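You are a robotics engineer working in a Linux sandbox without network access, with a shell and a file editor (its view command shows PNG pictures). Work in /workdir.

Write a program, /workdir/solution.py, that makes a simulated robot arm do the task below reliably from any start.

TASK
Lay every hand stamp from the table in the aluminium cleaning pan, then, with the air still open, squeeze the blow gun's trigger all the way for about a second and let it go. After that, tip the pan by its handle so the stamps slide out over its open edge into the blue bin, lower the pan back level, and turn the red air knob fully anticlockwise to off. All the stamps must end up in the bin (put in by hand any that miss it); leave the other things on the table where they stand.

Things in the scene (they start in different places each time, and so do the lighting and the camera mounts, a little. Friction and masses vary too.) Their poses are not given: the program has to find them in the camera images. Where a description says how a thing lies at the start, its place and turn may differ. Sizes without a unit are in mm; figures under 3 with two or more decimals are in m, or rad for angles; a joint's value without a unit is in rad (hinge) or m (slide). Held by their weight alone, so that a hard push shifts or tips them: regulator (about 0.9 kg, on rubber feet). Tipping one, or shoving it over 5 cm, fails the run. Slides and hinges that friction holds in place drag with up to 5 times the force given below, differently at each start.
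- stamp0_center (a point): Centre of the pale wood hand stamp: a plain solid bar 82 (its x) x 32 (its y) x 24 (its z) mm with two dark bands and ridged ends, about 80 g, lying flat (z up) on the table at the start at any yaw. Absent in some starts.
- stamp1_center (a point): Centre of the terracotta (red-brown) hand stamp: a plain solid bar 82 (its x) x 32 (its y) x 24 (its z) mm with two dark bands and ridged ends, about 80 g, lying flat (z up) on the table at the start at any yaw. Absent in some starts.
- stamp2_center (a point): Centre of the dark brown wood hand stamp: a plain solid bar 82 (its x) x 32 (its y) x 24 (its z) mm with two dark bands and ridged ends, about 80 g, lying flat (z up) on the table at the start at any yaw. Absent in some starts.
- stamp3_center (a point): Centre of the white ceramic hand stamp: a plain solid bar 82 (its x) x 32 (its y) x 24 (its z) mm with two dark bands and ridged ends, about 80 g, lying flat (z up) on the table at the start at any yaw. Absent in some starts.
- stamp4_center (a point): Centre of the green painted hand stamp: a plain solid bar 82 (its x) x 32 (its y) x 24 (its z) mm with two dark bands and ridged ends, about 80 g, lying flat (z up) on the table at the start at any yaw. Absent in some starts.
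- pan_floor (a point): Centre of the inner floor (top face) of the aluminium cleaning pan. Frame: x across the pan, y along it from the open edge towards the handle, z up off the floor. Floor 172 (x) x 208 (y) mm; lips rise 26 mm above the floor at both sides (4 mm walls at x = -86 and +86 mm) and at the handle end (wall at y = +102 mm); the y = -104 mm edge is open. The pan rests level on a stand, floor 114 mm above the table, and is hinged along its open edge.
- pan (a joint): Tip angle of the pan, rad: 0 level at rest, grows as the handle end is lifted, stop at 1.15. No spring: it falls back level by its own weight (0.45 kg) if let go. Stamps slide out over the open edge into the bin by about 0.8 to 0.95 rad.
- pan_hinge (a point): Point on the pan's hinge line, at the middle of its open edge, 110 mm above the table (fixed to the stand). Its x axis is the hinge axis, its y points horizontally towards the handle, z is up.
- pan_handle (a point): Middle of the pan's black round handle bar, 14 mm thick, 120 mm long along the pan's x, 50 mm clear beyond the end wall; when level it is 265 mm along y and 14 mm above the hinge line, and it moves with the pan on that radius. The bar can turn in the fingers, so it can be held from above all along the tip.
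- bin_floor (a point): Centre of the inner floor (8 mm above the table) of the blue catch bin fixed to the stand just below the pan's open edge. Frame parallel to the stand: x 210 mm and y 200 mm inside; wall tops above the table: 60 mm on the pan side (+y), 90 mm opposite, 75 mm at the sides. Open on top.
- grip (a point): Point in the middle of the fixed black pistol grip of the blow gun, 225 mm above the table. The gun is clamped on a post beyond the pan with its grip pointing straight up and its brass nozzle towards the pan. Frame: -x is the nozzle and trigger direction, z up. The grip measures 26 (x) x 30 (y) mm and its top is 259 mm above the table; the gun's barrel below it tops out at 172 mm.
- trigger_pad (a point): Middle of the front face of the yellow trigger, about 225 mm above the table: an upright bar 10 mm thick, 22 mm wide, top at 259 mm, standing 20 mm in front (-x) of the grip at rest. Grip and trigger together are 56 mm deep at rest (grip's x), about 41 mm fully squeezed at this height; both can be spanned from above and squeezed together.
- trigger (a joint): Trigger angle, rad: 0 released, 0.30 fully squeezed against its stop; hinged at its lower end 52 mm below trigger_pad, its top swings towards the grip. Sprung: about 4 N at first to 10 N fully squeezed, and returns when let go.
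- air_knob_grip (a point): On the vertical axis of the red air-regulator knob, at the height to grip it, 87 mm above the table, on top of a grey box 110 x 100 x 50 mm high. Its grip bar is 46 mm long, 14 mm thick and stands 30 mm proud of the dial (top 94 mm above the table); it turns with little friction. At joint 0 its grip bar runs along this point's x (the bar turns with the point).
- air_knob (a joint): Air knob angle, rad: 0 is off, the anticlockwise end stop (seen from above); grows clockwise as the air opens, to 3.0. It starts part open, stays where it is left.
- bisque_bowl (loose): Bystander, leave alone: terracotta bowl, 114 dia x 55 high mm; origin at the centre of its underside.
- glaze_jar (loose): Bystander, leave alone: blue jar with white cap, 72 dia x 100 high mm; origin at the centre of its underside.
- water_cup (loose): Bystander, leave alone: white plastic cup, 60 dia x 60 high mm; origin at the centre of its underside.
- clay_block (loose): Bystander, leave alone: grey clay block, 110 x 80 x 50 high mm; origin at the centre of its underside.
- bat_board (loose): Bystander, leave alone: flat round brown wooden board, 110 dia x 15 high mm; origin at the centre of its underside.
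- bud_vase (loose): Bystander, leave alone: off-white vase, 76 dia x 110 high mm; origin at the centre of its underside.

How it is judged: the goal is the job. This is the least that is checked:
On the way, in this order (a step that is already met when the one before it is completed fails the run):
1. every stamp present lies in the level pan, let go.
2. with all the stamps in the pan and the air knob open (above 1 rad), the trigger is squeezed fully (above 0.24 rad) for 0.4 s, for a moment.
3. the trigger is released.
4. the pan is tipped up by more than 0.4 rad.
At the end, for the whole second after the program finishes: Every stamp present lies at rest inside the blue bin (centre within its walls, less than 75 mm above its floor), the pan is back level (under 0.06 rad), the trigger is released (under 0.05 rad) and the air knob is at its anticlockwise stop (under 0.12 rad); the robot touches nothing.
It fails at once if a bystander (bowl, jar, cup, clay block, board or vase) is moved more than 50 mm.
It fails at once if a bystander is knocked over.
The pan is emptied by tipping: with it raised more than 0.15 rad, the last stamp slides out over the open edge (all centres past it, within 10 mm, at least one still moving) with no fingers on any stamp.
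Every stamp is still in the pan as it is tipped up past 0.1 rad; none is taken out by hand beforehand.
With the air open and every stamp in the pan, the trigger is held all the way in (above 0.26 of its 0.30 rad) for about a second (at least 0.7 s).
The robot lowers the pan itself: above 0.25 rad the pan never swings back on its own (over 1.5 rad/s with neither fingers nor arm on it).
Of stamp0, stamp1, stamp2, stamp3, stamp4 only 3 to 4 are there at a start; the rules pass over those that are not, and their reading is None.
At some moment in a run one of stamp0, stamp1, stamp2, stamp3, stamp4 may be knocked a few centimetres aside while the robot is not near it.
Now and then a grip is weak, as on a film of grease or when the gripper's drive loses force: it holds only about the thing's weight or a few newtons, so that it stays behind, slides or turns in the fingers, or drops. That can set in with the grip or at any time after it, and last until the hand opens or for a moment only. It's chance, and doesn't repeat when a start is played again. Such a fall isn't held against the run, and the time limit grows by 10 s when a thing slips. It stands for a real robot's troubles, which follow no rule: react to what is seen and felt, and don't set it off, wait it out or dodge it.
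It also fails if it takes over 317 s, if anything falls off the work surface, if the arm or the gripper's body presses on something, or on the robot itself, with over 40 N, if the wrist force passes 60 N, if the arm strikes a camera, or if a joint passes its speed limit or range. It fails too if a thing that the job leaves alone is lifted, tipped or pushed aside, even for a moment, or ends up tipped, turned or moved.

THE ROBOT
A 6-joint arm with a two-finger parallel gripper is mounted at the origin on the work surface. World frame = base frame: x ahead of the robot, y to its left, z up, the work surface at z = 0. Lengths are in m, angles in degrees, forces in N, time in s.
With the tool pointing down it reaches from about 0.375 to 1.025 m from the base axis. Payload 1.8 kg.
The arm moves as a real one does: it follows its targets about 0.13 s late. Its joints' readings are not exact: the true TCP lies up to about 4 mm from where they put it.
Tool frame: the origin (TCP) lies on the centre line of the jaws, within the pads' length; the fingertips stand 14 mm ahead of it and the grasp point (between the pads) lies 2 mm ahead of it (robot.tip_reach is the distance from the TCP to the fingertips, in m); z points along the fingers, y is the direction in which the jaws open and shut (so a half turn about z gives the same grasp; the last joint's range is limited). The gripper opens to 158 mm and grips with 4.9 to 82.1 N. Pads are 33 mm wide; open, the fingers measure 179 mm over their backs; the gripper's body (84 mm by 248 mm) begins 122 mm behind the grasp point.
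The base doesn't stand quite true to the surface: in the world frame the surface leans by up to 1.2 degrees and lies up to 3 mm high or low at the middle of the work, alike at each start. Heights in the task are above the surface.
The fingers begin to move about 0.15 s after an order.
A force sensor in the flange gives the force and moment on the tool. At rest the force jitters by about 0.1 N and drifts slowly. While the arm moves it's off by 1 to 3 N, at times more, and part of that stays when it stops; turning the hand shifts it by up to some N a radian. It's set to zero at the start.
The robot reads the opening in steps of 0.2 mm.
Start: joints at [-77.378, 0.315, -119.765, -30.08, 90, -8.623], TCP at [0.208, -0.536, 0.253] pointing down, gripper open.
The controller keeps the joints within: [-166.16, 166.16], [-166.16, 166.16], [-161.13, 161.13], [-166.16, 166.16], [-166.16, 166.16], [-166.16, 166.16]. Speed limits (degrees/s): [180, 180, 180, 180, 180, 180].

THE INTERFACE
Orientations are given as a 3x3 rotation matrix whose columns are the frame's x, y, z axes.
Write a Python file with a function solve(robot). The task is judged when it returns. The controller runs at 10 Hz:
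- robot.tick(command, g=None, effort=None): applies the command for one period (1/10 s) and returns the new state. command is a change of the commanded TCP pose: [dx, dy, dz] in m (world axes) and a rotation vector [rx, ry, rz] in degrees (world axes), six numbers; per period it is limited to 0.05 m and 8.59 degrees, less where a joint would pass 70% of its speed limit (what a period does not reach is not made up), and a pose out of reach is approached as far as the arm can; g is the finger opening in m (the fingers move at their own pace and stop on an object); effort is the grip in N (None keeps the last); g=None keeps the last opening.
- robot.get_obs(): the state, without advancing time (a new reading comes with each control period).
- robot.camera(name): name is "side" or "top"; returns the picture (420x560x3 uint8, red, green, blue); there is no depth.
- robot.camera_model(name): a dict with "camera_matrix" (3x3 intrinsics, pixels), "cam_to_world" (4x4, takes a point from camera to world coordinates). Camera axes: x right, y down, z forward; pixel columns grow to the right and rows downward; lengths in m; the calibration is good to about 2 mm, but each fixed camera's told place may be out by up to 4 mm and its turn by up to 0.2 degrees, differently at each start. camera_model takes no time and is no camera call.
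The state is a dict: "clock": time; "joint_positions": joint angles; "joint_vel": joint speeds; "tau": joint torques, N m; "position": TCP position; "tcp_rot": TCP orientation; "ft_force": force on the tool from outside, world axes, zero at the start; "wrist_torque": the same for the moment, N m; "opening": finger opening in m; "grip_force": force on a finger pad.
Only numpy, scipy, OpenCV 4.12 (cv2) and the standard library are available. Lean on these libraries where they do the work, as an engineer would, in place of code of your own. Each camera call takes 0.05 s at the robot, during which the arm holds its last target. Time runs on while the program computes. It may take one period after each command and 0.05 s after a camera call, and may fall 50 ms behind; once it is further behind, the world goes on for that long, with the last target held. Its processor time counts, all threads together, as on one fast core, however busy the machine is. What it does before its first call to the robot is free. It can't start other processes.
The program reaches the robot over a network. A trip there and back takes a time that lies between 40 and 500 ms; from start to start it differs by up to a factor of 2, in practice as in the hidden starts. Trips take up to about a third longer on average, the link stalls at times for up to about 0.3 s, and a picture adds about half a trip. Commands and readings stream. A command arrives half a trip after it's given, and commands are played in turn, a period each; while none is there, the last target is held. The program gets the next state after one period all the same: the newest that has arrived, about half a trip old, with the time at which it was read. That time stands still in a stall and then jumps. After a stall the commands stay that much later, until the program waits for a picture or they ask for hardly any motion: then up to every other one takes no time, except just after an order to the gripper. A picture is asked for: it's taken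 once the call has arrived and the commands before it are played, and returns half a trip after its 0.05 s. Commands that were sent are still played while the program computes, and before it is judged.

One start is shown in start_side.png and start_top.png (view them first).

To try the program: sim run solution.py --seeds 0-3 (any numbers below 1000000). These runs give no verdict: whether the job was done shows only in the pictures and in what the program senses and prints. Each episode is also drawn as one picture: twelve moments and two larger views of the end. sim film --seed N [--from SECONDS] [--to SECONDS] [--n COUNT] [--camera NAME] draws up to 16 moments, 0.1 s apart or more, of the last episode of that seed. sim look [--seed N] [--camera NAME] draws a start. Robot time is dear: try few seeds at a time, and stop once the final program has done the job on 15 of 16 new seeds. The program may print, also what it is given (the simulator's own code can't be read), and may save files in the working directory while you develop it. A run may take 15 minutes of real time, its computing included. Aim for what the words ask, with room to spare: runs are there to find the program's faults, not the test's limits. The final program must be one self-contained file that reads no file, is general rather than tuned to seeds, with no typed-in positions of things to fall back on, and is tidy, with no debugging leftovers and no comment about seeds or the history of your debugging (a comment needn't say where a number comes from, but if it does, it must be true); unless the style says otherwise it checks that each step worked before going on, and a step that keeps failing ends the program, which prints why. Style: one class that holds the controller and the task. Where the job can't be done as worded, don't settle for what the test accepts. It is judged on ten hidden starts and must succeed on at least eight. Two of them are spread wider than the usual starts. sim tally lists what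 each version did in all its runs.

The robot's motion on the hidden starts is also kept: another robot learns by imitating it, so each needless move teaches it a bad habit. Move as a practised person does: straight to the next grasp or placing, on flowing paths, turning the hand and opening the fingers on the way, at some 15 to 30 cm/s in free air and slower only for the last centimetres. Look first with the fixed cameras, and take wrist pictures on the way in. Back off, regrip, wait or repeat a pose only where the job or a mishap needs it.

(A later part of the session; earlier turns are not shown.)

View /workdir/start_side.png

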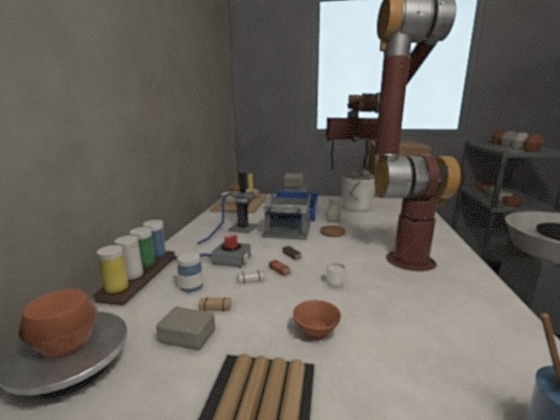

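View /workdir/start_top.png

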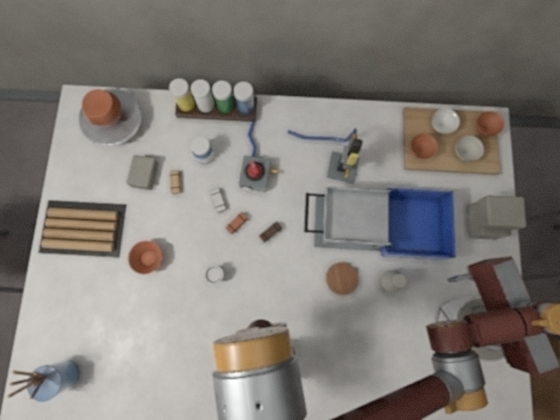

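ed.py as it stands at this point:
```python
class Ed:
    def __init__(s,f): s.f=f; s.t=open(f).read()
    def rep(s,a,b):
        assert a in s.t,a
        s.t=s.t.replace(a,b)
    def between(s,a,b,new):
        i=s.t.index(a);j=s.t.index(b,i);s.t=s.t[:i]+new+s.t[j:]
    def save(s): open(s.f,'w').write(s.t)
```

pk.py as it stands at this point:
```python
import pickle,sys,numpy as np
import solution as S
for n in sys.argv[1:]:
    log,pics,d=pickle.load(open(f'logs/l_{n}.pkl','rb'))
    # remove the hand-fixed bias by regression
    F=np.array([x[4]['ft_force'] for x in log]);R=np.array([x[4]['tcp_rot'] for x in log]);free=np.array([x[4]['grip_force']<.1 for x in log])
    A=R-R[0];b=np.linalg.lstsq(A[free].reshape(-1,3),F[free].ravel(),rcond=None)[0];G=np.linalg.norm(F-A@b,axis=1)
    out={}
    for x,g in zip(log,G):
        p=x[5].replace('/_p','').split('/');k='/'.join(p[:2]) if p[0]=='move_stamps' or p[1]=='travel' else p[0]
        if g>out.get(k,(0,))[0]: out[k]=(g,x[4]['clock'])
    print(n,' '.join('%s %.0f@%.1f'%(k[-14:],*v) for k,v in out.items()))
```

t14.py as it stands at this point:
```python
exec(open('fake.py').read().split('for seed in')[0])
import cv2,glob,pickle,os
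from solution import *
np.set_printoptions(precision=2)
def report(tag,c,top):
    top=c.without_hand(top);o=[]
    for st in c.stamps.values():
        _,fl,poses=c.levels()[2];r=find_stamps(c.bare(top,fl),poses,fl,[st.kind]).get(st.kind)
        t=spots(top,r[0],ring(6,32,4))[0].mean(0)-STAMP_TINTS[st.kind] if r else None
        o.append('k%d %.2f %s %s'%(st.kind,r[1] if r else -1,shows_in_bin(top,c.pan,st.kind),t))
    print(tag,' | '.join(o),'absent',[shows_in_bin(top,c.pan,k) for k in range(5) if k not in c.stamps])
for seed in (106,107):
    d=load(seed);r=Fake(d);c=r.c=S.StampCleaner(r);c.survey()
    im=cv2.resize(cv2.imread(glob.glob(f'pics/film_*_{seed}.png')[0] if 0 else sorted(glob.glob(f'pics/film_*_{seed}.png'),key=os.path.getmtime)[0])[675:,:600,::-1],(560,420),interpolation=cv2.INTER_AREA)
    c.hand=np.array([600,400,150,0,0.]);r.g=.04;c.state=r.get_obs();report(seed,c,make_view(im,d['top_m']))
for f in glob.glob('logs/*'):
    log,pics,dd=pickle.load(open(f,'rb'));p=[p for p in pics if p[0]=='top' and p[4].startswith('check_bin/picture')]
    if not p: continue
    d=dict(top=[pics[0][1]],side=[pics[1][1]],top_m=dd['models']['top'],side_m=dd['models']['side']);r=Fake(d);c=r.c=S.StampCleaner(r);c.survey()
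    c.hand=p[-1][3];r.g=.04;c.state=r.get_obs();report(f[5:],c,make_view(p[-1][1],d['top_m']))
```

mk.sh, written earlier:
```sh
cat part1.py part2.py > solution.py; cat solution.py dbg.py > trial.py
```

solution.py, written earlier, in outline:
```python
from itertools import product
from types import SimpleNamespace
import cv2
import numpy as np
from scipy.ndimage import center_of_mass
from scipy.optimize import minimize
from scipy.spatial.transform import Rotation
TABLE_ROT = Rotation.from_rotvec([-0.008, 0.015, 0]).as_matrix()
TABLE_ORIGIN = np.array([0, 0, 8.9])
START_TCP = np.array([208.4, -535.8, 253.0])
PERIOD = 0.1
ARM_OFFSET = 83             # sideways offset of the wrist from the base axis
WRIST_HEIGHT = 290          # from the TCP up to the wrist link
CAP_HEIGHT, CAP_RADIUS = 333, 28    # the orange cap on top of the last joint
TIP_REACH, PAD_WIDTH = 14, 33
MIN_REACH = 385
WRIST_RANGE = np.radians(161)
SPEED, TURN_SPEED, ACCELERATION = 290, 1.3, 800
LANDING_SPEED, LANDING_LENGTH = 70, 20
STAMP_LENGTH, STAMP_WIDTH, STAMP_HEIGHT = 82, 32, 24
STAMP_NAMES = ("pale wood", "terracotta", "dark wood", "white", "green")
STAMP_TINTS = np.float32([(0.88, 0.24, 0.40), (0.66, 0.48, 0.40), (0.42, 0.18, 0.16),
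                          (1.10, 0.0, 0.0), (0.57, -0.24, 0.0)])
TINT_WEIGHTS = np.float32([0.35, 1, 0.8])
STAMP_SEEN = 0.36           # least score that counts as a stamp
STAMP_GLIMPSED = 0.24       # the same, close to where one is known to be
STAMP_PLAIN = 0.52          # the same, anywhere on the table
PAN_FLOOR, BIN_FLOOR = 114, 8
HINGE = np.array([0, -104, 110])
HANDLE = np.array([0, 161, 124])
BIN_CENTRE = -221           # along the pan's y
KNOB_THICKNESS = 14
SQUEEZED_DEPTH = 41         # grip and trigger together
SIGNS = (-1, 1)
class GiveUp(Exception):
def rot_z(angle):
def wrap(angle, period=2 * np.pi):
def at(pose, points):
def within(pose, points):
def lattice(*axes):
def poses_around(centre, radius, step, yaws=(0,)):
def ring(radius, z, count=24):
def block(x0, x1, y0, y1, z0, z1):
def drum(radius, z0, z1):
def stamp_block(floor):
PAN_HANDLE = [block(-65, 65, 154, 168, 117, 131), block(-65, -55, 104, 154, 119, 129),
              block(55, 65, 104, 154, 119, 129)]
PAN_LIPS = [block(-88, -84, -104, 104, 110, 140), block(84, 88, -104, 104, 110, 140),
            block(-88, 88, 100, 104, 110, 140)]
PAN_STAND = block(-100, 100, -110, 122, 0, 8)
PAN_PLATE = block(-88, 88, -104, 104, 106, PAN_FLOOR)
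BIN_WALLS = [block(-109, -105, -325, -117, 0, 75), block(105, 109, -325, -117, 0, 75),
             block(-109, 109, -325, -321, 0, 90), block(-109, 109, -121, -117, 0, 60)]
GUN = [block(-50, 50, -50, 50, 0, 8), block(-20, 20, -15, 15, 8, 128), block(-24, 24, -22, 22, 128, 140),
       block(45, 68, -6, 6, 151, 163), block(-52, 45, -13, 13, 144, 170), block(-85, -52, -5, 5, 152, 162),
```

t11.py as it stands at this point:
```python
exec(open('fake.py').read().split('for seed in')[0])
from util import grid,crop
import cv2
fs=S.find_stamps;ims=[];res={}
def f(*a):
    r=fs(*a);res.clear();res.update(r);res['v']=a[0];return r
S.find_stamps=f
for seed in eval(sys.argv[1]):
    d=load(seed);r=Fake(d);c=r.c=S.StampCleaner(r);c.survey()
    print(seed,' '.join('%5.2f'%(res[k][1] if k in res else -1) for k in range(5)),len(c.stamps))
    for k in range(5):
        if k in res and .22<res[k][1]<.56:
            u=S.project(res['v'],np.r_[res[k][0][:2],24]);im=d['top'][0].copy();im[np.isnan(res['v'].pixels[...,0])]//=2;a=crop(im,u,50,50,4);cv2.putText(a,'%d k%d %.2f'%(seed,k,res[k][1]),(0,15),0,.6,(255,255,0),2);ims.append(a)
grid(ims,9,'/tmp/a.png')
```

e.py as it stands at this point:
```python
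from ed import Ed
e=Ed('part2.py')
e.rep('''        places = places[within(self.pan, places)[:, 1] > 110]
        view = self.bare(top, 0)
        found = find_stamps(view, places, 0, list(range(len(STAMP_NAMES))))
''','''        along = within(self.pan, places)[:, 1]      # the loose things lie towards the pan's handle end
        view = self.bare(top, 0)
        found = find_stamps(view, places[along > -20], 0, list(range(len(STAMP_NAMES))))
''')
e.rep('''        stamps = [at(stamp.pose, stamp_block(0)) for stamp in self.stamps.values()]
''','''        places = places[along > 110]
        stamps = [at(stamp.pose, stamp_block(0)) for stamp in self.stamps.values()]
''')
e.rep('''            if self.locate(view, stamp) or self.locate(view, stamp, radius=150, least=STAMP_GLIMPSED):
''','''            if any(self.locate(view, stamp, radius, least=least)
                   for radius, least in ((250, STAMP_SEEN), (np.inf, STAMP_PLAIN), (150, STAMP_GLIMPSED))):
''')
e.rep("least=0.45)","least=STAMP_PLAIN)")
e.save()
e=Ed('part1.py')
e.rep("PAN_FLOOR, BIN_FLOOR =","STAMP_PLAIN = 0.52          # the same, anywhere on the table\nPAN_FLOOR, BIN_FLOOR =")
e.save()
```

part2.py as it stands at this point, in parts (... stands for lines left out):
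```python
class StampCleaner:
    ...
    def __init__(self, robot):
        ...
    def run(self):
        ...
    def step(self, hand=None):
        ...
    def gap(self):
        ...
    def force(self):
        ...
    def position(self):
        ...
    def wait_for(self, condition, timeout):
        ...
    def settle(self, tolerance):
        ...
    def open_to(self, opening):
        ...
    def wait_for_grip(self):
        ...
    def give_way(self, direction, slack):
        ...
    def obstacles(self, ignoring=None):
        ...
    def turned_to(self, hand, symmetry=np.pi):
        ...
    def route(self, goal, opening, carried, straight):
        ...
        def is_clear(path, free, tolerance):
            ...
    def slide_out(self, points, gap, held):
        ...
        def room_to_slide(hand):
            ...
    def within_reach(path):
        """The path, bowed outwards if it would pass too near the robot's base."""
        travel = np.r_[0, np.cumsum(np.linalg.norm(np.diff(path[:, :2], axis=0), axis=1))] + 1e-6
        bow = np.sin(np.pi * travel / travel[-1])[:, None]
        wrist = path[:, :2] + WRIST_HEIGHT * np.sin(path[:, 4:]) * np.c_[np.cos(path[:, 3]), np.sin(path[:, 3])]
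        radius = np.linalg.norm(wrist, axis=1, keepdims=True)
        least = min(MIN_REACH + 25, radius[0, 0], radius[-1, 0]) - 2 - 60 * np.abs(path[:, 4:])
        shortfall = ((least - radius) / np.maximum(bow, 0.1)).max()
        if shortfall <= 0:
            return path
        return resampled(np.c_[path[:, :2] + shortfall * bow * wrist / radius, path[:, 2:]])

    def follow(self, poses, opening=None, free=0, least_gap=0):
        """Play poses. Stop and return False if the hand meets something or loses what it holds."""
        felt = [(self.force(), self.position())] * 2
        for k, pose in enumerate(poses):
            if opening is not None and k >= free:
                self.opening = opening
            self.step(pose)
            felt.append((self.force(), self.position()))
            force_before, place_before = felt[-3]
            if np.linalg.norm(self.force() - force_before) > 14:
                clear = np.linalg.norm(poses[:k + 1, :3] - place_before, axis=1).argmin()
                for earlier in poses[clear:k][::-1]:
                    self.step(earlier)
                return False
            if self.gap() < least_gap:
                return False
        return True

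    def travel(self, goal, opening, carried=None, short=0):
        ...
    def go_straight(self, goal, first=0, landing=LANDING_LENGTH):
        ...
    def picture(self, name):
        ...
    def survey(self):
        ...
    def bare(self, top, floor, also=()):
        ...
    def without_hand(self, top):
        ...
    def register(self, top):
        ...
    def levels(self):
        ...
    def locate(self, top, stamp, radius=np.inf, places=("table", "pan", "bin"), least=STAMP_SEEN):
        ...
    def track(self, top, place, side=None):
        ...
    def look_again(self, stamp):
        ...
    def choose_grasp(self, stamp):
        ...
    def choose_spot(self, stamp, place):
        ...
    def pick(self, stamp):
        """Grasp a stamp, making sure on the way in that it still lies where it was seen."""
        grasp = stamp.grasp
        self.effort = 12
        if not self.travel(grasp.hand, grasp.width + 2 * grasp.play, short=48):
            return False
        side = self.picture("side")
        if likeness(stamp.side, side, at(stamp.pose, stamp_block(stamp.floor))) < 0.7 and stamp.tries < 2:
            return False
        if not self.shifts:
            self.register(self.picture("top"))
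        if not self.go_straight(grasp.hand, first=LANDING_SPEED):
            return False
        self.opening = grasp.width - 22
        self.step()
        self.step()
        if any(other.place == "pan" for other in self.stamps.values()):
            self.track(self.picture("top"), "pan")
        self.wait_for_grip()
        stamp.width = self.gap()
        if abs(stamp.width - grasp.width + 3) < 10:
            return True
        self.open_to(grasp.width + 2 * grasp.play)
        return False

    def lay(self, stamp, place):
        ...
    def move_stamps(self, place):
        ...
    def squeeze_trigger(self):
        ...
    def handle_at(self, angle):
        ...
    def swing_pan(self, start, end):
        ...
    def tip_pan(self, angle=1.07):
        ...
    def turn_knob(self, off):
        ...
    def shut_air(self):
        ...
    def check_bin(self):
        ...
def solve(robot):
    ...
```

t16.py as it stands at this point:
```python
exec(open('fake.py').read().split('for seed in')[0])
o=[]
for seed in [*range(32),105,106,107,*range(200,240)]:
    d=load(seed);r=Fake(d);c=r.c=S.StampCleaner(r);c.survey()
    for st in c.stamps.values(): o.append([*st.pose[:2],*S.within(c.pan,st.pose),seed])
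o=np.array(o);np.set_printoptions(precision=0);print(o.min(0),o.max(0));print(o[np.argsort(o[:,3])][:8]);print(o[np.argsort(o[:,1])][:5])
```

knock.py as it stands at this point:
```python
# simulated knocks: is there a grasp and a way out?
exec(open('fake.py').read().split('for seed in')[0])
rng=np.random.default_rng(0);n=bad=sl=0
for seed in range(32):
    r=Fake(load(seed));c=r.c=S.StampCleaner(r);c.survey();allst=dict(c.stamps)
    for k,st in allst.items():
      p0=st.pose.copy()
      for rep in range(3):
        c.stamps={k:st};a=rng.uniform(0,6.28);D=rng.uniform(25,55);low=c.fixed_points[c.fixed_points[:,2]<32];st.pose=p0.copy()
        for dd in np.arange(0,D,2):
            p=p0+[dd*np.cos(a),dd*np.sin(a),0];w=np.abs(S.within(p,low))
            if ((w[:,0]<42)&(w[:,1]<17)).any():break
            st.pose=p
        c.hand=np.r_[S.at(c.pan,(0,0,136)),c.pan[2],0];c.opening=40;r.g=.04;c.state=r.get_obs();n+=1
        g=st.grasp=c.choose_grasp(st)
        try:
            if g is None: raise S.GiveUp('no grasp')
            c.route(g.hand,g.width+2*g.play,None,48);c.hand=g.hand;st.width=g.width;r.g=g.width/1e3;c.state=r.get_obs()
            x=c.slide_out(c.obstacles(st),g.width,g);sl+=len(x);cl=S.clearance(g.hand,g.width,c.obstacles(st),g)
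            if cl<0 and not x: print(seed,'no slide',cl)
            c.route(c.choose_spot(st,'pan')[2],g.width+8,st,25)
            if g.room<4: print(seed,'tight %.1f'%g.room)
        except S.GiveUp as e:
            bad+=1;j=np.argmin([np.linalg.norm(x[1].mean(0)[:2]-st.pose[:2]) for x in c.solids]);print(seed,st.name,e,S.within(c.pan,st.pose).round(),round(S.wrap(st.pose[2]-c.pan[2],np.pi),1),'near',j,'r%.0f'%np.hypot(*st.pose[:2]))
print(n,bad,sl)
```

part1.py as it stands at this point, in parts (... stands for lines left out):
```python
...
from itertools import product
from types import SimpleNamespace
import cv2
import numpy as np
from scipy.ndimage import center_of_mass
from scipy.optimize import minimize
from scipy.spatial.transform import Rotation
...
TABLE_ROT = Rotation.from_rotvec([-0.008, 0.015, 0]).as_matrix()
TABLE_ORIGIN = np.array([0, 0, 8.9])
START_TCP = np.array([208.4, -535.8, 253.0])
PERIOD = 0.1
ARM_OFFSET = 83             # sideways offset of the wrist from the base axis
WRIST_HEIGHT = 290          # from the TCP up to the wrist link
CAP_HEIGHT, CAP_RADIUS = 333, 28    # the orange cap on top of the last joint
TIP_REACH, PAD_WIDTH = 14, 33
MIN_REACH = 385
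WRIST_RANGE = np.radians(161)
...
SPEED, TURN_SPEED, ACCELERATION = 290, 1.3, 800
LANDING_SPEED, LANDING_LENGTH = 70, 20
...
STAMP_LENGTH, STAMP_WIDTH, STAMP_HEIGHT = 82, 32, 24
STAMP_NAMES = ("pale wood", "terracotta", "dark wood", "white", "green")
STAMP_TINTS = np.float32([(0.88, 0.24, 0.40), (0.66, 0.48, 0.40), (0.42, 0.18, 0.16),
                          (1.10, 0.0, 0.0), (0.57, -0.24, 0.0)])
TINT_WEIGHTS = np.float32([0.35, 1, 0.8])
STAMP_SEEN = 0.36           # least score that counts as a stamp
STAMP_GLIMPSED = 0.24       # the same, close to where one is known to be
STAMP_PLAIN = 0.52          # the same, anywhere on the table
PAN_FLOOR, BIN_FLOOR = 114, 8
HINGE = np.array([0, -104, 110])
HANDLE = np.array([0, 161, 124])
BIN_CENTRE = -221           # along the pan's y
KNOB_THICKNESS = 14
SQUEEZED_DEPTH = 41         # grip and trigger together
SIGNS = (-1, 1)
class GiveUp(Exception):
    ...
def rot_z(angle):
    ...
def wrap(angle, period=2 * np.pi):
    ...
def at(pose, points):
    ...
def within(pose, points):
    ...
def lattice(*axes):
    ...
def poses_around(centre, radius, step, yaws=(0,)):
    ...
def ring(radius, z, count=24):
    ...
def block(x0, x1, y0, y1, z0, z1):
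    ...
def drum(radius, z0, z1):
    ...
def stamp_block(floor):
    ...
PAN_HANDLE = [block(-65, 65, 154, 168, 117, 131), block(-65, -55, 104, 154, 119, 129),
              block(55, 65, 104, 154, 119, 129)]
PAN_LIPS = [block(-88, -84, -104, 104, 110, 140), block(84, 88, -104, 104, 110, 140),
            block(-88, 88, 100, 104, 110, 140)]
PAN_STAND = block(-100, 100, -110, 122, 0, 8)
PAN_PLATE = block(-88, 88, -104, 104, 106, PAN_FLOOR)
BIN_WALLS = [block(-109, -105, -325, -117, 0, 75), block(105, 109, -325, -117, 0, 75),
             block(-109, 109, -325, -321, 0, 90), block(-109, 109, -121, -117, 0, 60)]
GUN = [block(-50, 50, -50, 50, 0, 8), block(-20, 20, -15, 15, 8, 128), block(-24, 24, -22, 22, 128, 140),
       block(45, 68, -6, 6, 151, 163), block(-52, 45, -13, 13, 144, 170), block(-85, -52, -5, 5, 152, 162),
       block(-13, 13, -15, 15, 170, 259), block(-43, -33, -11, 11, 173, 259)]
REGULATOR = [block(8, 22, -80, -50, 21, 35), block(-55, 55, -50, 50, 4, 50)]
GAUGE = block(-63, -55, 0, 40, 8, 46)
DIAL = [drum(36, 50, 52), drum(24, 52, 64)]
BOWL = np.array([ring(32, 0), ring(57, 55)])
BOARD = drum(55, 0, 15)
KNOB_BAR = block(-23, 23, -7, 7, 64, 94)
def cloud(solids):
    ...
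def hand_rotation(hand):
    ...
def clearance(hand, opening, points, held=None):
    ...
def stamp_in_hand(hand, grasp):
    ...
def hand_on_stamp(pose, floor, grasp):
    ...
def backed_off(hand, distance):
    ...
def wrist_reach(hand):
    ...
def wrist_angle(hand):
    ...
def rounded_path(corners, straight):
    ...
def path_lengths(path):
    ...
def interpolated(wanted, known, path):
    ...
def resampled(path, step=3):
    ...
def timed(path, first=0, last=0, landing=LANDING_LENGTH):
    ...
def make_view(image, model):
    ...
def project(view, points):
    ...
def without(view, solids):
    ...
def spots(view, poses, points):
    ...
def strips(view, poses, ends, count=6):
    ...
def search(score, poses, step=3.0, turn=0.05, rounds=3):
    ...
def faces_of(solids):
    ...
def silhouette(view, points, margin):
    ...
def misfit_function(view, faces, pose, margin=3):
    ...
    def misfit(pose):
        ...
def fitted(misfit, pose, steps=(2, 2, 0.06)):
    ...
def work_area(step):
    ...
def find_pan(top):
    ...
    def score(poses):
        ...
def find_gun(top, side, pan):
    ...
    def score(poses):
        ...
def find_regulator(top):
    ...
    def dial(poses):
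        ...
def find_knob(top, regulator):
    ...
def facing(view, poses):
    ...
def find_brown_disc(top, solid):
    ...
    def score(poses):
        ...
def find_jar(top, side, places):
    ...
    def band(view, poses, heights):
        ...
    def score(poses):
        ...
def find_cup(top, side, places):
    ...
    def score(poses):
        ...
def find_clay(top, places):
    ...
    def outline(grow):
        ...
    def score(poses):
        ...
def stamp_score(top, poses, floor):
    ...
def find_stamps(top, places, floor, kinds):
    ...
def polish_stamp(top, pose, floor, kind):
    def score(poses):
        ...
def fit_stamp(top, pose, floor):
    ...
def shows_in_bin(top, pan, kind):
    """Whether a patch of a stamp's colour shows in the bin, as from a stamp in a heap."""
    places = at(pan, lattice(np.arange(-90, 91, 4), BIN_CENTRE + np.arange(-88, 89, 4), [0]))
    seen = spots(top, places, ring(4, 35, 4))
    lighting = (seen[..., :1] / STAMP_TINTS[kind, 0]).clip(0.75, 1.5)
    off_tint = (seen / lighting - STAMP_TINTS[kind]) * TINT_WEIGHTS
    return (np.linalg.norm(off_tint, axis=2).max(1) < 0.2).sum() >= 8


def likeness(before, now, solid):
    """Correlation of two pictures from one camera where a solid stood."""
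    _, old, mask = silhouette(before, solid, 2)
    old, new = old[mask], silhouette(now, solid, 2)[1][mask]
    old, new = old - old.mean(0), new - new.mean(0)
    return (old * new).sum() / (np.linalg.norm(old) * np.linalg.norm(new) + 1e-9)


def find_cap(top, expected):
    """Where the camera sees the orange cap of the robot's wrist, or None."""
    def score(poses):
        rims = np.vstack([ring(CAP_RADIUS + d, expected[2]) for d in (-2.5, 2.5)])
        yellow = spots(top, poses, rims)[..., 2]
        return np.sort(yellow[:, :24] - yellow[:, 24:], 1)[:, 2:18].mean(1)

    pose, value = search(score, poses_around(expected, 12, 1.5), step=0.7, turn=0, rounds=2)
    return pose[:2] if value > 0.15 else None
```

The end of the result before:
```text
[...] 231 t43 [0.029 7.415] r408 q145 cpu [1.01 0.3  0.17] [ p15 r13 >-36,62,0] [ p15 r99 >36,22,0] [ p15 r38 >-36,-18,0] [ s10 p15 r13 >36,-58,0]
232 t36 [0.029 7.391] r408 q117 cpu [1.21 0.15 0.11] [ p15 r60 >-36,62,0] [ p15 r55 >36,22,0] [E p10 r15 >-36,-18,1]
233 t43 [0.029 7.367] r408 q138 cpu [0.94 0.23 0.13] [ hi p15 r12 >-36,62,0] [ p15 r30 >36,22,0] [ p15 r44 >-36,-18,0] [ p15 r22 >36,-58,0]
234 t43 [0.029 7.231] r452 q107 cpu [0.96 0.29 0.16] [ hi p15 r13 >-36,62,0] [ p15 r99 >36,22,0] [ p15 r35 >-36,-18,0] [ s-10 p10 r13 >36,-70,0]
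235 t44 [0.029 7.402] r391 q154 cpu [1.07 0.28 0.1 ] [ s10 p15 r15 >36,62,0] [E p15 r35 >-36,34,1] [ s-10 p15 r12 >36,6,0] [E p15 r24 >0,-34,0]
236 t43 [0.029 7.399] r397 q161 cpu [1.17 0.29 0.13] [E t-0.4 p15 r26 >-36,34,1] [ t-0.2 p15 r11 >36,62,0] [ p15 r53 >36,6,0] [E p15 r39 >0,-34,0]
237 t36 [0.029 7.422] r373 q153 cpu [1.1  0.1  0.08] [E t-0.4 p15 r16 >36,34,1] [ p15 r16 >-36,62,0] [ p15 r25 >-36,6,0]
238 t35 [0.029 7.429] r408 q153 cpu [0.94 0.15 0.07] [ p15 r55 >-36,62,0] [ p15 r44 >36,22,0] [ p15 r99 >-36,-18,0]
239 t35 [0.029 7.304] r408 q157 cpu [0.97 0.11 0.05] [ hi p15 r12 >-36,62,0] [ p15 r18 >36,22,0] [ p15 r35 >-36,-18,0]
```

```bash
cd /workdir && export OPENBLAS_NUM_THREADS=1; python3 t11.py '[208,15,224,237]'; cat > t17.py <<'E'
exec(open('fake.py').read().split('for seed in')[0])
from solution import *
np.set_printoptions(precision=2)
r=Fake(load(203));c=r.c=S.StampCleaner(r);c.survey()
for st in c.stamps.values():
    g=st.grasp=c.choose_grasp(st);print(st.name,st.pose,within(c.pan,st.pose),g.hand,g.room,wrist_reach(g.hand))
    if g.tilt:
        p=rounded_path([c.hand,backed_off(g.hand,200),g.hand],48);q=c.within_reach(p);print(p[::25]);print(q[::25])
E
python3 t17.py
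```

View /tmp/a.png

```text
208  0.88  0.75  0.18  0.36  0.95 4
15 -1.00  0.69  0.46  0.72 -1.00 3
224  0.84  0.73  0.24  0.46  0.75 4
237  0.09  0.69  0.86 -1.00  0.40 3
pale wood [363.6  260.92   2.79] [-127.08  355.2 ] [363.6  260.92  21.    -0.35   0.  ] 35.98055980257917 447.53419543179166
green [482.98 156.8    2.49] [ -1.43 258.74] [482.98 156.8   21.    -0.65   0.  ] 13.779486016561215 507.79869531710057
dark wood [457.7  399.93   1.79] [-41.85 499.82] [457.7  399.93  21.    -1.35   0.  ] 29.26339756822925 607.8085795001415
white [410.19 110.29   2.73] [-71.17 207.78] [419.37 106.31  22.32  -0.41  -0.2 ] 12.742355121259507 388.64701561837734
[[ 204.75 -537.75  242.9    -1.2     0.  ]
 [ 224.18 -465.79  240.23   -1.11   -0.02]
 [ 243.6  -393.84  237.55   -1.03   -0.04]
 [ 263.03 -321.89  234.87   -0.94   -0.07]
 [ 282.46 -249.94  232.19   -0.86   -0.09]
 [ 301.89 -177.98  229.51   -0.77   -0.11]
 [ 321.31 -106.03  226.83   -0.68   -0.13]
 [ 340.74  -34.08  224.15   -0.6    -0.15]
 [ 360.86   37.22  217.31   -0.51   -0.17]
 [ 383.94   94.81  178.82   -0.44   -0.19]
 [ 402.83  112.53  110.03   -0.41   -0.2 ]
 [ 416.65  107.49   36.94   -0.41   -0.2 ]]
[[ 204.75 -537.75  242.9    -1.2     0.  ]
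 [ 256.54 -484.19  239.17   -1.08   -0.03]
 [ 304.99 -427.59  236.14   -0.98   -0.06]
 [ 346.87 -365.97  233.6    -0.9    -0.08]
 [ 380.86 -299.65  231.38   -0.83   -0.09]
 [ 406.11 -229.54  229.35   -0.76   -0.11]
 [ 421.89 -156.72  227.4    -0.7    -0.13]
 [ 427.64  -82.43  225.43   -0.64   -0.14]
 [ 423.17   -8.05  223.31   -0.57   -0.16]
 [ 411.03   64.26  212.01   -0.49   -0.18]
 [ 406.79  111.16  158.02   -0.42   -0.2 ]
 [ 414.04  113.66   84.32   -0.41   -0.2 ]]
```

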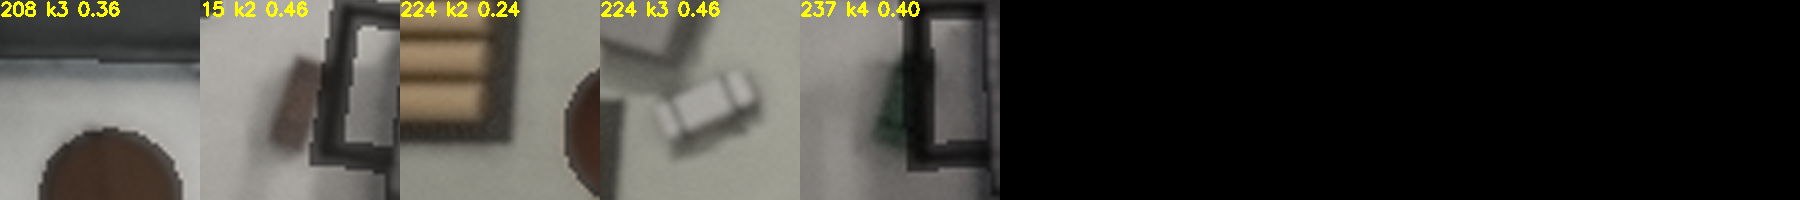

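```bash
cd /workdir && export OPENBLAS_NUM_THREADS=1; cat > e.py <<'E'
from ed import Ed
e=Ed('part2.py')
e.rep("along > -20]","along > 50]")
e.between('''        """The path, bowed outwards''',"    def follow(",'''        """The path, bowed outwards if the wrist would pass too near the robot's base."""
        axes = np.array([hand_rotation(hand)[:, 2] for hand in path])
        sideways = np.linalg.norm(np.cross(np.diff(path[:, :3], axis=0), axes[1:]), axis=1)
        travel = np.r_[0, np.cumsum(sideways)] + 1e-6
        bow = np.sin(np.pi * travel / travel[-1])[:, None]
        wrist = (path[:, :3] - WRIST_HEIGHT * axes)[:, :2]
        radius = np.linalg.norm(wrist, axis=1, keepdims=True)
        least = min(MIN_REACH + 25, radius[0, 0], radius[-1, 0]) - 2 - 150 * np.abs(path[:, 4:])
        shortfall = ((least - radius) / np.maximum(bow, 0.3)).max()
        if shortfall <= 0:
            return path
        return resampled(np.c_[path[:, :2] + shortfall * bow * wrist / radius, path[:, 2:]])

''')
e.save()
E
python3 e.py; sh mk.sh; python3 fake.py '[*range(32),105,106,107,*range(200,240)]' pan | sed 's/ \]/]/' | awk '{print $1,$2,$5,$6,$9,gsub(/>/,""),($0~/GIVEUP/?"GIVEUP":"")}' | paste - - - -; sed -i 's/for seed in range(32)/for seed in [*range(32),*range(200,240)]/' knock.py; python3 knock.py
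```

```text
0 t36 r408 q113 0.17 3 	1 t38 r430 q138 0.16 3 	2 t42 r435 q126 0.57 4 	3 t37 r408 q134 0.19 3 
4 t37 r387 q154 0.15 3 	5 t37 r479 q151 0.13 3 	6 t44 r381 q111 0.48 4 	7 t42 r389 q128 0.28 4 
8 t37 r408 q147 0.2 3 	9 t36 r381 q137 0.47 3 	10 t38 r416 q157 0.15 3 	11 t37 r408 q117 0.17 3 
12 t37 r408 q125 0.2 3 	13 t44 r422 q153 0.39 4 	14 t47 r408 q129 0.36 4 	15 t36 r400 q114 0.1 3 
16 t36 r434 q150 0.17 3 	17 t43 r408 q137 0.27 4 	18 t35 r446 q89 0.39 3 	19 t37 r420 q158 0.15 3 
20 t42 r408 q127 0.26 4 	21 t44 r422 q131 0.24 4 	22 t38 r408 q122 0.15 3 	23 t38 r438 q109 0.19 3 
24 t36 r411 q108 0.13 3 	25 t42 r408 q158 0.29 4 	26 t36 r408 q113 0.15 3 	27 t35 r408 q120 0.15 3 
28 t45 r408 q130 0.28 4 	29 t36 r436 q110 0.15 3 	30 t43 r408 q127 0.27 4 	31 t39 r408 q146 0.21 3 
105 t37 r408 q155 0.2 3 	106 t44 r408 q159 0.43 4 	107 t42 r408 q158 0.28 4 	200 t43 r408 q158 0.41 4 
201 t37 r408 q114 0.17 3 	202 t44 r408 q122 0.3 4 	203 t41 r358 q125 0.34 4 	204 t41 r402 q104 0.19 4 
205 t47 r408 q131 0.24 4 	206 t36 r408 q79 0.16 3 	207 t38 r404 q154 0.14 3 	208 t36 r408 q154 0.17 3 
209 t44 r408 q129 0.29 4 	210 t42 r408 q116 0.28 4 	211 t47 r408 q138 0.44 4 	212 t43 r408 q160 0.41 4 
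213 t36 r411 q103 0.18 3 	214 t44 r411 q154 0.3 4 	215 t40 r408 q138 0.18 3 	216 t37 r408 q115 0.15 3 
217 t42 r436 q161 0.26 4 	218 t42 r425 q154 0.21 4 	219 t43 r408 q120 0.31 4 	220 t43 r424 q104 0.26 4 
221 t44 r408 q111 0.32 4 	222 t43 r408 q154 0.26 4 	223 t44 r465 q157 0.23 4 	224 t43 r408 q118 0.35 4 
225 t35 r408 q116 0.09 3 	226 t44 r408 q111 0.32 4 	227 t37 r425 q83 0.18 3 	228 t37 r408 q113 0.17 3 
229 t40 r408 q153 0.31 4 	230 t46 r408 q154 0.29 4 	231 t43 r408 q145 0.35 4 	232 t36 r408 q117 0.19 3 
233 t43 r408 q138 0.27 4 	234 t43 r452 q107 0.34 4 	235 t44 r391 q154 0.3 4 	236 t43 r380 q161 0.37 4 
237 t36 r373 q153 0.13 3 	238 t35 r408 q153 0.18 3 	239 t35 r408 q157 0.16 3 	
25 pale wood no grasp [149. 246.] 0.4 near 20 r626
219 no slide -5.519333782278444
219 tight 1.1
759 1 97
```

```bash
cd /workdir && sim run trial.py --seeds 105-107 | grep -v drawn | tee /tmp/r; python3 pk.py $(grep -oP 'l_\K\d+' /tmp/r)
```

```text
seed 105: ran (44.93 s, 0.89 s of it while the program computed)
  peaks (forces smoothed over 0.04 s; joint_speed as a share of its limit): {'wrist_N': 13.73, 'joint_speed': 0.5}
  printed:
    /workdir/logs/l_1499355.pkl
    
    t0.3 pick pale wood [483.4 156.7   2.9] turn 3.1 off [0 0] h 21 tilt 0.0 play 15 room 109.0; like 0.98; w 32.0
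    t8.6 pick terracotta [419.4 291.4   2.2] turn 3.1 off [10  0] h 21 tilt 0.0 play 15 room 13.8; like 0.98; w 32.0
    t16.1 pick green [507.7 325.1   0.9] turn 3.1 off [0 0] h 21 tilt 0.0 play 15 room 99.2; like 0.99; w 32.0done
    shifts [[-3.6, -6.0], [-3.8, -8.0], [-3.1, -9.4], [-4.1, -10.1]]
seed 106: ran (66.28 s, 1.29 s of it while the program computed)
  peaks (forces smoothed over 0.04 s; joint_speed as a share of its limit): {'wrist_N': 14.54, 'joint_speed': 0.45}
  printed:
    /workdir/logs/l_1624827.pkl
    
    t0.2 pick white [ 4.055e+02  2.020e+02 -1.000e-01] turn 0.0 off [0 0] h 21 tilt 0.0 play 15 room 20.6; like 0.45; w 61.9mishap with the white stamp: looking again
    
    t8.3 pick white [405.8 202.   -0. ] turn 0.0 off [0 0] h 21 tilt 0.0 play 15 room 20.7; like 0.48; w 61.9mishap with the white stamp: looking again
    
    t15.2 pick white [ 4.056e+02  2.016e+02 -1.000e-01] turn 0.0 off [0 0] h 21 tilt 0.0 play 15 room 21.0; like 0.46; w 32.0
    t22.7 pick pale wood [5.379e+02 2.118e+02 2.000e-01] turn 0.0 off [0 0] h 21 tilt 0.0 play 15 room 24.3; like 0.88; w 32.0
    t29.3 pick dark wood [408.5 307.7   0.9] turn 0.0 off [0 0] h 21 tilt 0.0 play 15 room 21.5; like 0.94; w 32.0
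    t36.8 pick terracotta [584.7 317.9   1.2] turn 4.7 off [0. 0.] h 21 tilt 0.0 play 15 room 30.9; like 0.92; w 82.0giving up the white stamp has left the pan but is to be seen nowhere
    shifts [[1.8, 2.6], [0.8, -0.8], [2.2, -0.5], [0.7, -1.2], [1.5, -1.9]]
seed 107: ran (51.13 s, 1.23 s of it while the program computed)
  peaks (forces smoothed over 0.04 s; joint_speed as a share of its limit): {'wrist_N': 24.33, 'joint_speed': 0.47}
  printed:
    /workdir/logs/l_1651208.pkl
    
    t0.4 pick terracotta [637.9 141.    2.7] turn 1.6 off [0. 0.] h 21 tilt 0.0 play 15 room 14.8; like 0.89; w 82.0
    t9.0 pick green [419.  158.9   3. ] turn 3.1 off [10  0] h 21 tilt 0.0 play 15 room 16.9; like 0.99; w 32.5
    t16.0 pick pale wood [490.1 220.6  -0. ] turn 0.0 off [0 0] h 21 tilt 0.0 play 15 room 36.3; like 0.98; w 32.0
    t22.1 pick dark wood [299.7 311.    1.9] turn 3.1 off [0 0] h 21 tilt 0.0 play 15 room 45.7; like 0.99; w 32.0done
    shifts [[1.5, 2.4], [1.2, 0.0], [2.3, 0.6], [0.8, -0.3], [0.7, -0.3]]
3 run
1499355 ve_stamps/pick 4@9.4 ove_stamps/lay 7@21.8 trigger/travel 3@25.3 queeze_trigger 11@26.7 tip_pan/travel 3@28.6 tip_pan 14@32.1 hut_air/travel 4@37.6 shut_air 10@41.1
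1624827 ve_stamps/pick 6@3.8 mps/look_again 4@12.4 ove_stamps/lay 7@27.8 trigger/travel 3@46.4 queeze_trigger 11@48.8 tip_pan/travel 3@50.7 tip_pan 15@52.6 hut_air/travel 6@59.1 shut_air 11@60.9
1651208 ve_stamps/pick 4@3.4 ove_stamps/lay 6@28.9 trigger/travel 4@29.6 queeze_trigger 11@33.0 tip_pan/travel 4@34.1 tip_pan 24@38.3 hut_air/travel 4@42.7 shut_air 7@47.2
```

```bash
cd /workdir && cat > t18.py <<'E'
import pickle,numpy as np,cv2,util
from solution import *
log,pics,d=pickle.load(open('logs/l_1624827.pkl','rb'))
sides=[p for p in pics if p[0]=='side'];v=make_view(sides[0][1],d['models']['side']);ims=[]
sol=at((405.6,201.8,-.07),stamp_block(0));u=project(v,sol.mean((0,1)))
for p in sides[:4]:
    a=util.crop(p[1],u,70,70,6);cv2.polylines(a,[cv2.convexHull(((project(v,sol.reshape(-1,3))-u+35)*6).astype(np.int32))],True,(255,0,0));ims.append(a)
t=[p for p in pics if p[0]=='top'][-1];v=make_view(t[1],d['models']['top']);u=project(v,at(d['pan'],(0,-221,30)));ims.append(util.crop(t[1],u,105,105,4))
util.grid(ims,5,'/tmp/a.png')
for xy in lattice(np.arange(-80,0,8),np.arange(-300,-240,8)):
    s=spots(v,at(d['pan'],[(*xy,0)]),ring(4,35,4))[0]
    if s[:,0].min()>.8: print(xy,s.mean(0))
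E
python3 t18.py
```

View /tmp/a.png

```text
[ -80. -244.] [ 1.0318 -0.1003 -0.2828]
```

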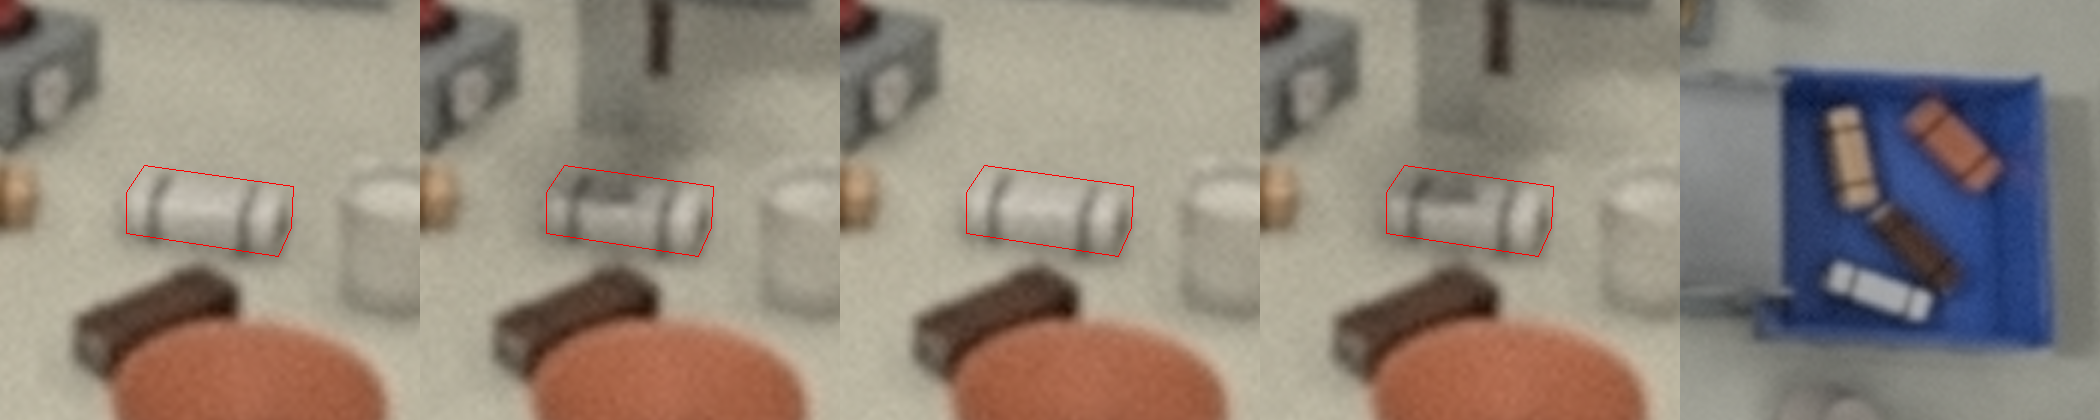

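```bash
cd /workdir && cat > t19.py <<'E'
exec(open('fake.py').read().split('for seed in')[0])
import pickle,glob,cv2
from solution import *
np.set_printoptions(precision=2)
def feat(px,sg,wc):
    L=np.maximum(px[...,:1],0.05);l=np.log(L[...,0]+.1)
    d=cv2.GaussianBlur(l,(0,0),.6)-cv2.GaussianBlur(l,(0,0),sg)
    return np.dstack([d,wc*cv2.GaussianBlur(px[...,1:]/(L+.1),(0,0),1)])
def feat2(px,sg,wc):   # thin dark lines
    L=np.maximum(px[...,:1],0.05);l=cv2.GaussianBlur(np.log(L[...,0]+.1),(0,0),.6)
    d=cv2.morphologyEx(l,cv2.MORPH_BLACKHAT,np.ones((1,sg)))
    return np.dstack([d,wc*cv2.GaussianBlur(px[...,1:]/(L+.1),(0,0),1)])
pairs=[]
for f in sorted(glob.glob('logs/*')):
    log,pics,dd=pickle.load(open(f,'rb'))
    d=dict(top=[pics[0][1]],side=[pics[1][1]],top_m=dd['models']['top'],side_m=dd['models']['side']);r=Fake(d);c=r.c=S.StampCleaner(r);c.survey()
    prev=None
    for p in pics:
        if p[0]!='side': continue
        if p[4].endswith('pick/picture'):
            st=min(c.stamps.values(),key=lambda s:np.linalg.norm(s.pose[:2]-p[3][:2]))
            if np.linalg.norm(st.pose[:2]-p[3][:2])<36: pairs.append((f[7:14],st.kind,st.pose,make_view(prev,d['side_m']),make_view(p[1],d['side_m'])))
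        else: prev=p[1]
rng=np.random.default_rng(0)
def corr(a,b): a=a-a.mean(0);b=b-b.mean(0);return (a*b).sum()/np.linalg.norm(a)/np.linalg.norm(b)
for name,F in [('raw',lambda p:p)]+[(f'hp{sg} {wc}',lambda p,sg=sg,wc=wc:feat(p,sg,wc)) for sg in(1.2,2) for wc in (.2,.5)]+[(f'bh{sg} {wc}',lambda p,sg=sg,wc=wc:feat2(p,sg,wc)) for sg in(5,) for wc in (.2,.5,1)]:
    T=[];Fa=[];rng=np.random.default_rng(0)
    for n,k,pose,a,b in pairs:
        sol=at(pose,stamp_block(0));co,px,m=silhouette(a,sol,2);h,w=m.shape;A=F(a.pixels);B=F(b.pixels)
        cut=lambda X,o:X[co[1]+o[1]:co[1]+o[1]+h,co[0]+o[0]:co[0]+o[0]+w][m]
        T.append((corr(cut(A,(0,0)),cut(B,(0,0))),k))
        for _ in range(30):
            t=rng.uniform(0,6.28);D=rng.uniform(20,55)*np.array([np.cos(t),np.sin(t),0]);o=(project(a,sol.mean((0,1))+D)-project(a,sol.mean((0,1)))).round().astype(int)
            Fa.append(corr(cut(A,(0,0)),cut(B,o)))
    T=np.array(sorted(T));print(name,len(T),T[:7,0],T[:7,1],'moved pct 90/97/99/100',np.percentile(Fa,[90,97,99,100]))
E
OPENBLAS_NUM_THREADS=1 python3 t19.py
```

```text
raw 49 [0.45 0.46 0.47 0.84 0.85 0.88 0.89] [3. 3. 3. 3. 3. 0. 1.] moved pct 90/97/99/100 [0.56 0.66 0.71 0.85]
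hp1.2 0.2 49 [0.82 0.84 0.84 0.87 0.87 0.87 0.88] [3. 2. 3. 3. 3. 3. 3.] moved pct 90/97/99/100 [0.48 0.63 0.69 0.8 ]
hp1.2 0.5 49 [0.83 0.86 0.87 0.88 0.89 0.89 0.93] [3. 3. 3. 3. 3. 3. 2.] moved pct 90/97/99/100 [0.61 0.75 0.81 0.92]
hp2 0.2 49 [0.85 0.86 0.86 0.87 0.88 0.89 0.9 ] [3. 3. 3. 3. 3. 3. 2.] moved pct 90/97/99/100 [0.34 0.43 0.51 0.67]
hp2 0.5 49 [0.85 0.86 0.87 0.87 0.88 0.91 0.93] [3. 3. 3. 3. 3. 3. 3.] moved pct 90/97/99/100 [0.51 0.66 0.73 0.86]
bh5 0.2 49 [0.74 0.78 0.78 0.85 0.86 0.87 0.89] [3. 2. 2. 2. 4. 4. 3.] moved pct 90/97/99/100 [0.46 0.61 0.67 0.81]
bh5 0.5 49 [0.8  0.89 0.9  0.92 0.93 0.93 0.93] [3. 3. 2. 2. 3. 4. 3.] moved pct 90/97/99/100 [0.59 0.72 0.78 0.91]
bh5 1 49 [0.87 0.9  0.94 0.94 0.95 0.95 0.95] [3. 3. 3. 3. 3. 3. 3.] moved pct 90/97/99/100 [0.63 0.77 0.82 0.94]
```

```bash
cd /workdir && cat > e.py <<'E'
from ed import Ed
e=Ed('part1.py')
e.between("def likeness(","def find_cap(",'''def likeness(before, now, solid):
    """Correlation of two pictures from one camera where a solid stood.

    Fine detail and hue are compared, since the hand's shadow changes those little.
    """
    def pattern(view):
        _, pixels, mask = silhouette(view, solid, 2)
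        light = pixels[..., :1] + 0.1
        detail = cv2.GaussianBlur(np.log(light), (0, 0), 0.6) - cv2.GaussianBlur(np.log(light), (0, 0), 2)
        values = np.dstack([detail, 0.2 * cv2.GaussianBlur(pixels[..., 1:] / light, (0, 0), 1)])[mask]
        return (values - values.mean(0)).ravel()

    return np.corrcoef(pattern(before), pattern(now))[0, 1]


''')
e.rep(".max(1) < 0.2).sum() >= 8",".max(1) < 0.27).sum() >= 8")
e.save()
e=Ed('part2.py');e.rep("< 0.7 and stamp.tries < 2","< 0.68 and stamp.tries < 2");e.save()
E
python3 e.py; sh mk.sh; export OPENBLAS_NUM_THREADS=1; sed '/^for name,F/,$d' t19.py > t20.py; cat >> t20.py <<'E'
T=[];Fa=[]
for n,k,pose,a,b in pairs:
    sol=at(pose,stamp_block(0));T.append(likeness(a,b,sol))
    for _ in range(30):
        t=rng.uniform(0,6.28);D=rng.uniform(20,55)*np.array([np.cos(t),np.sin(t),0]);o=(project(a,sol.mean((0,1))+D)-project(a,sol.mean((0,1)))).round().astype(int)
        Fa.append(likeness(a,SimpleNamespace(matrix=b.matrix,pixels=np.roll(b.pixels,-o[::-1],(0,1))),sol))
print(np.sort(T)[:8],np.percentile(Fa,[90,97,99,100]))
E
python3 t20.py; python3 t14.py | sed 's/\[[-0-9. ]*\]//g;s/None//g' | sed 's/absent.*//' | grep -c False
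```

```text
[0.85 0.86 0.86 0.87 0.87 0.89 0.9  0.91] [0.35 0.44 0.52 0.67]
0
```

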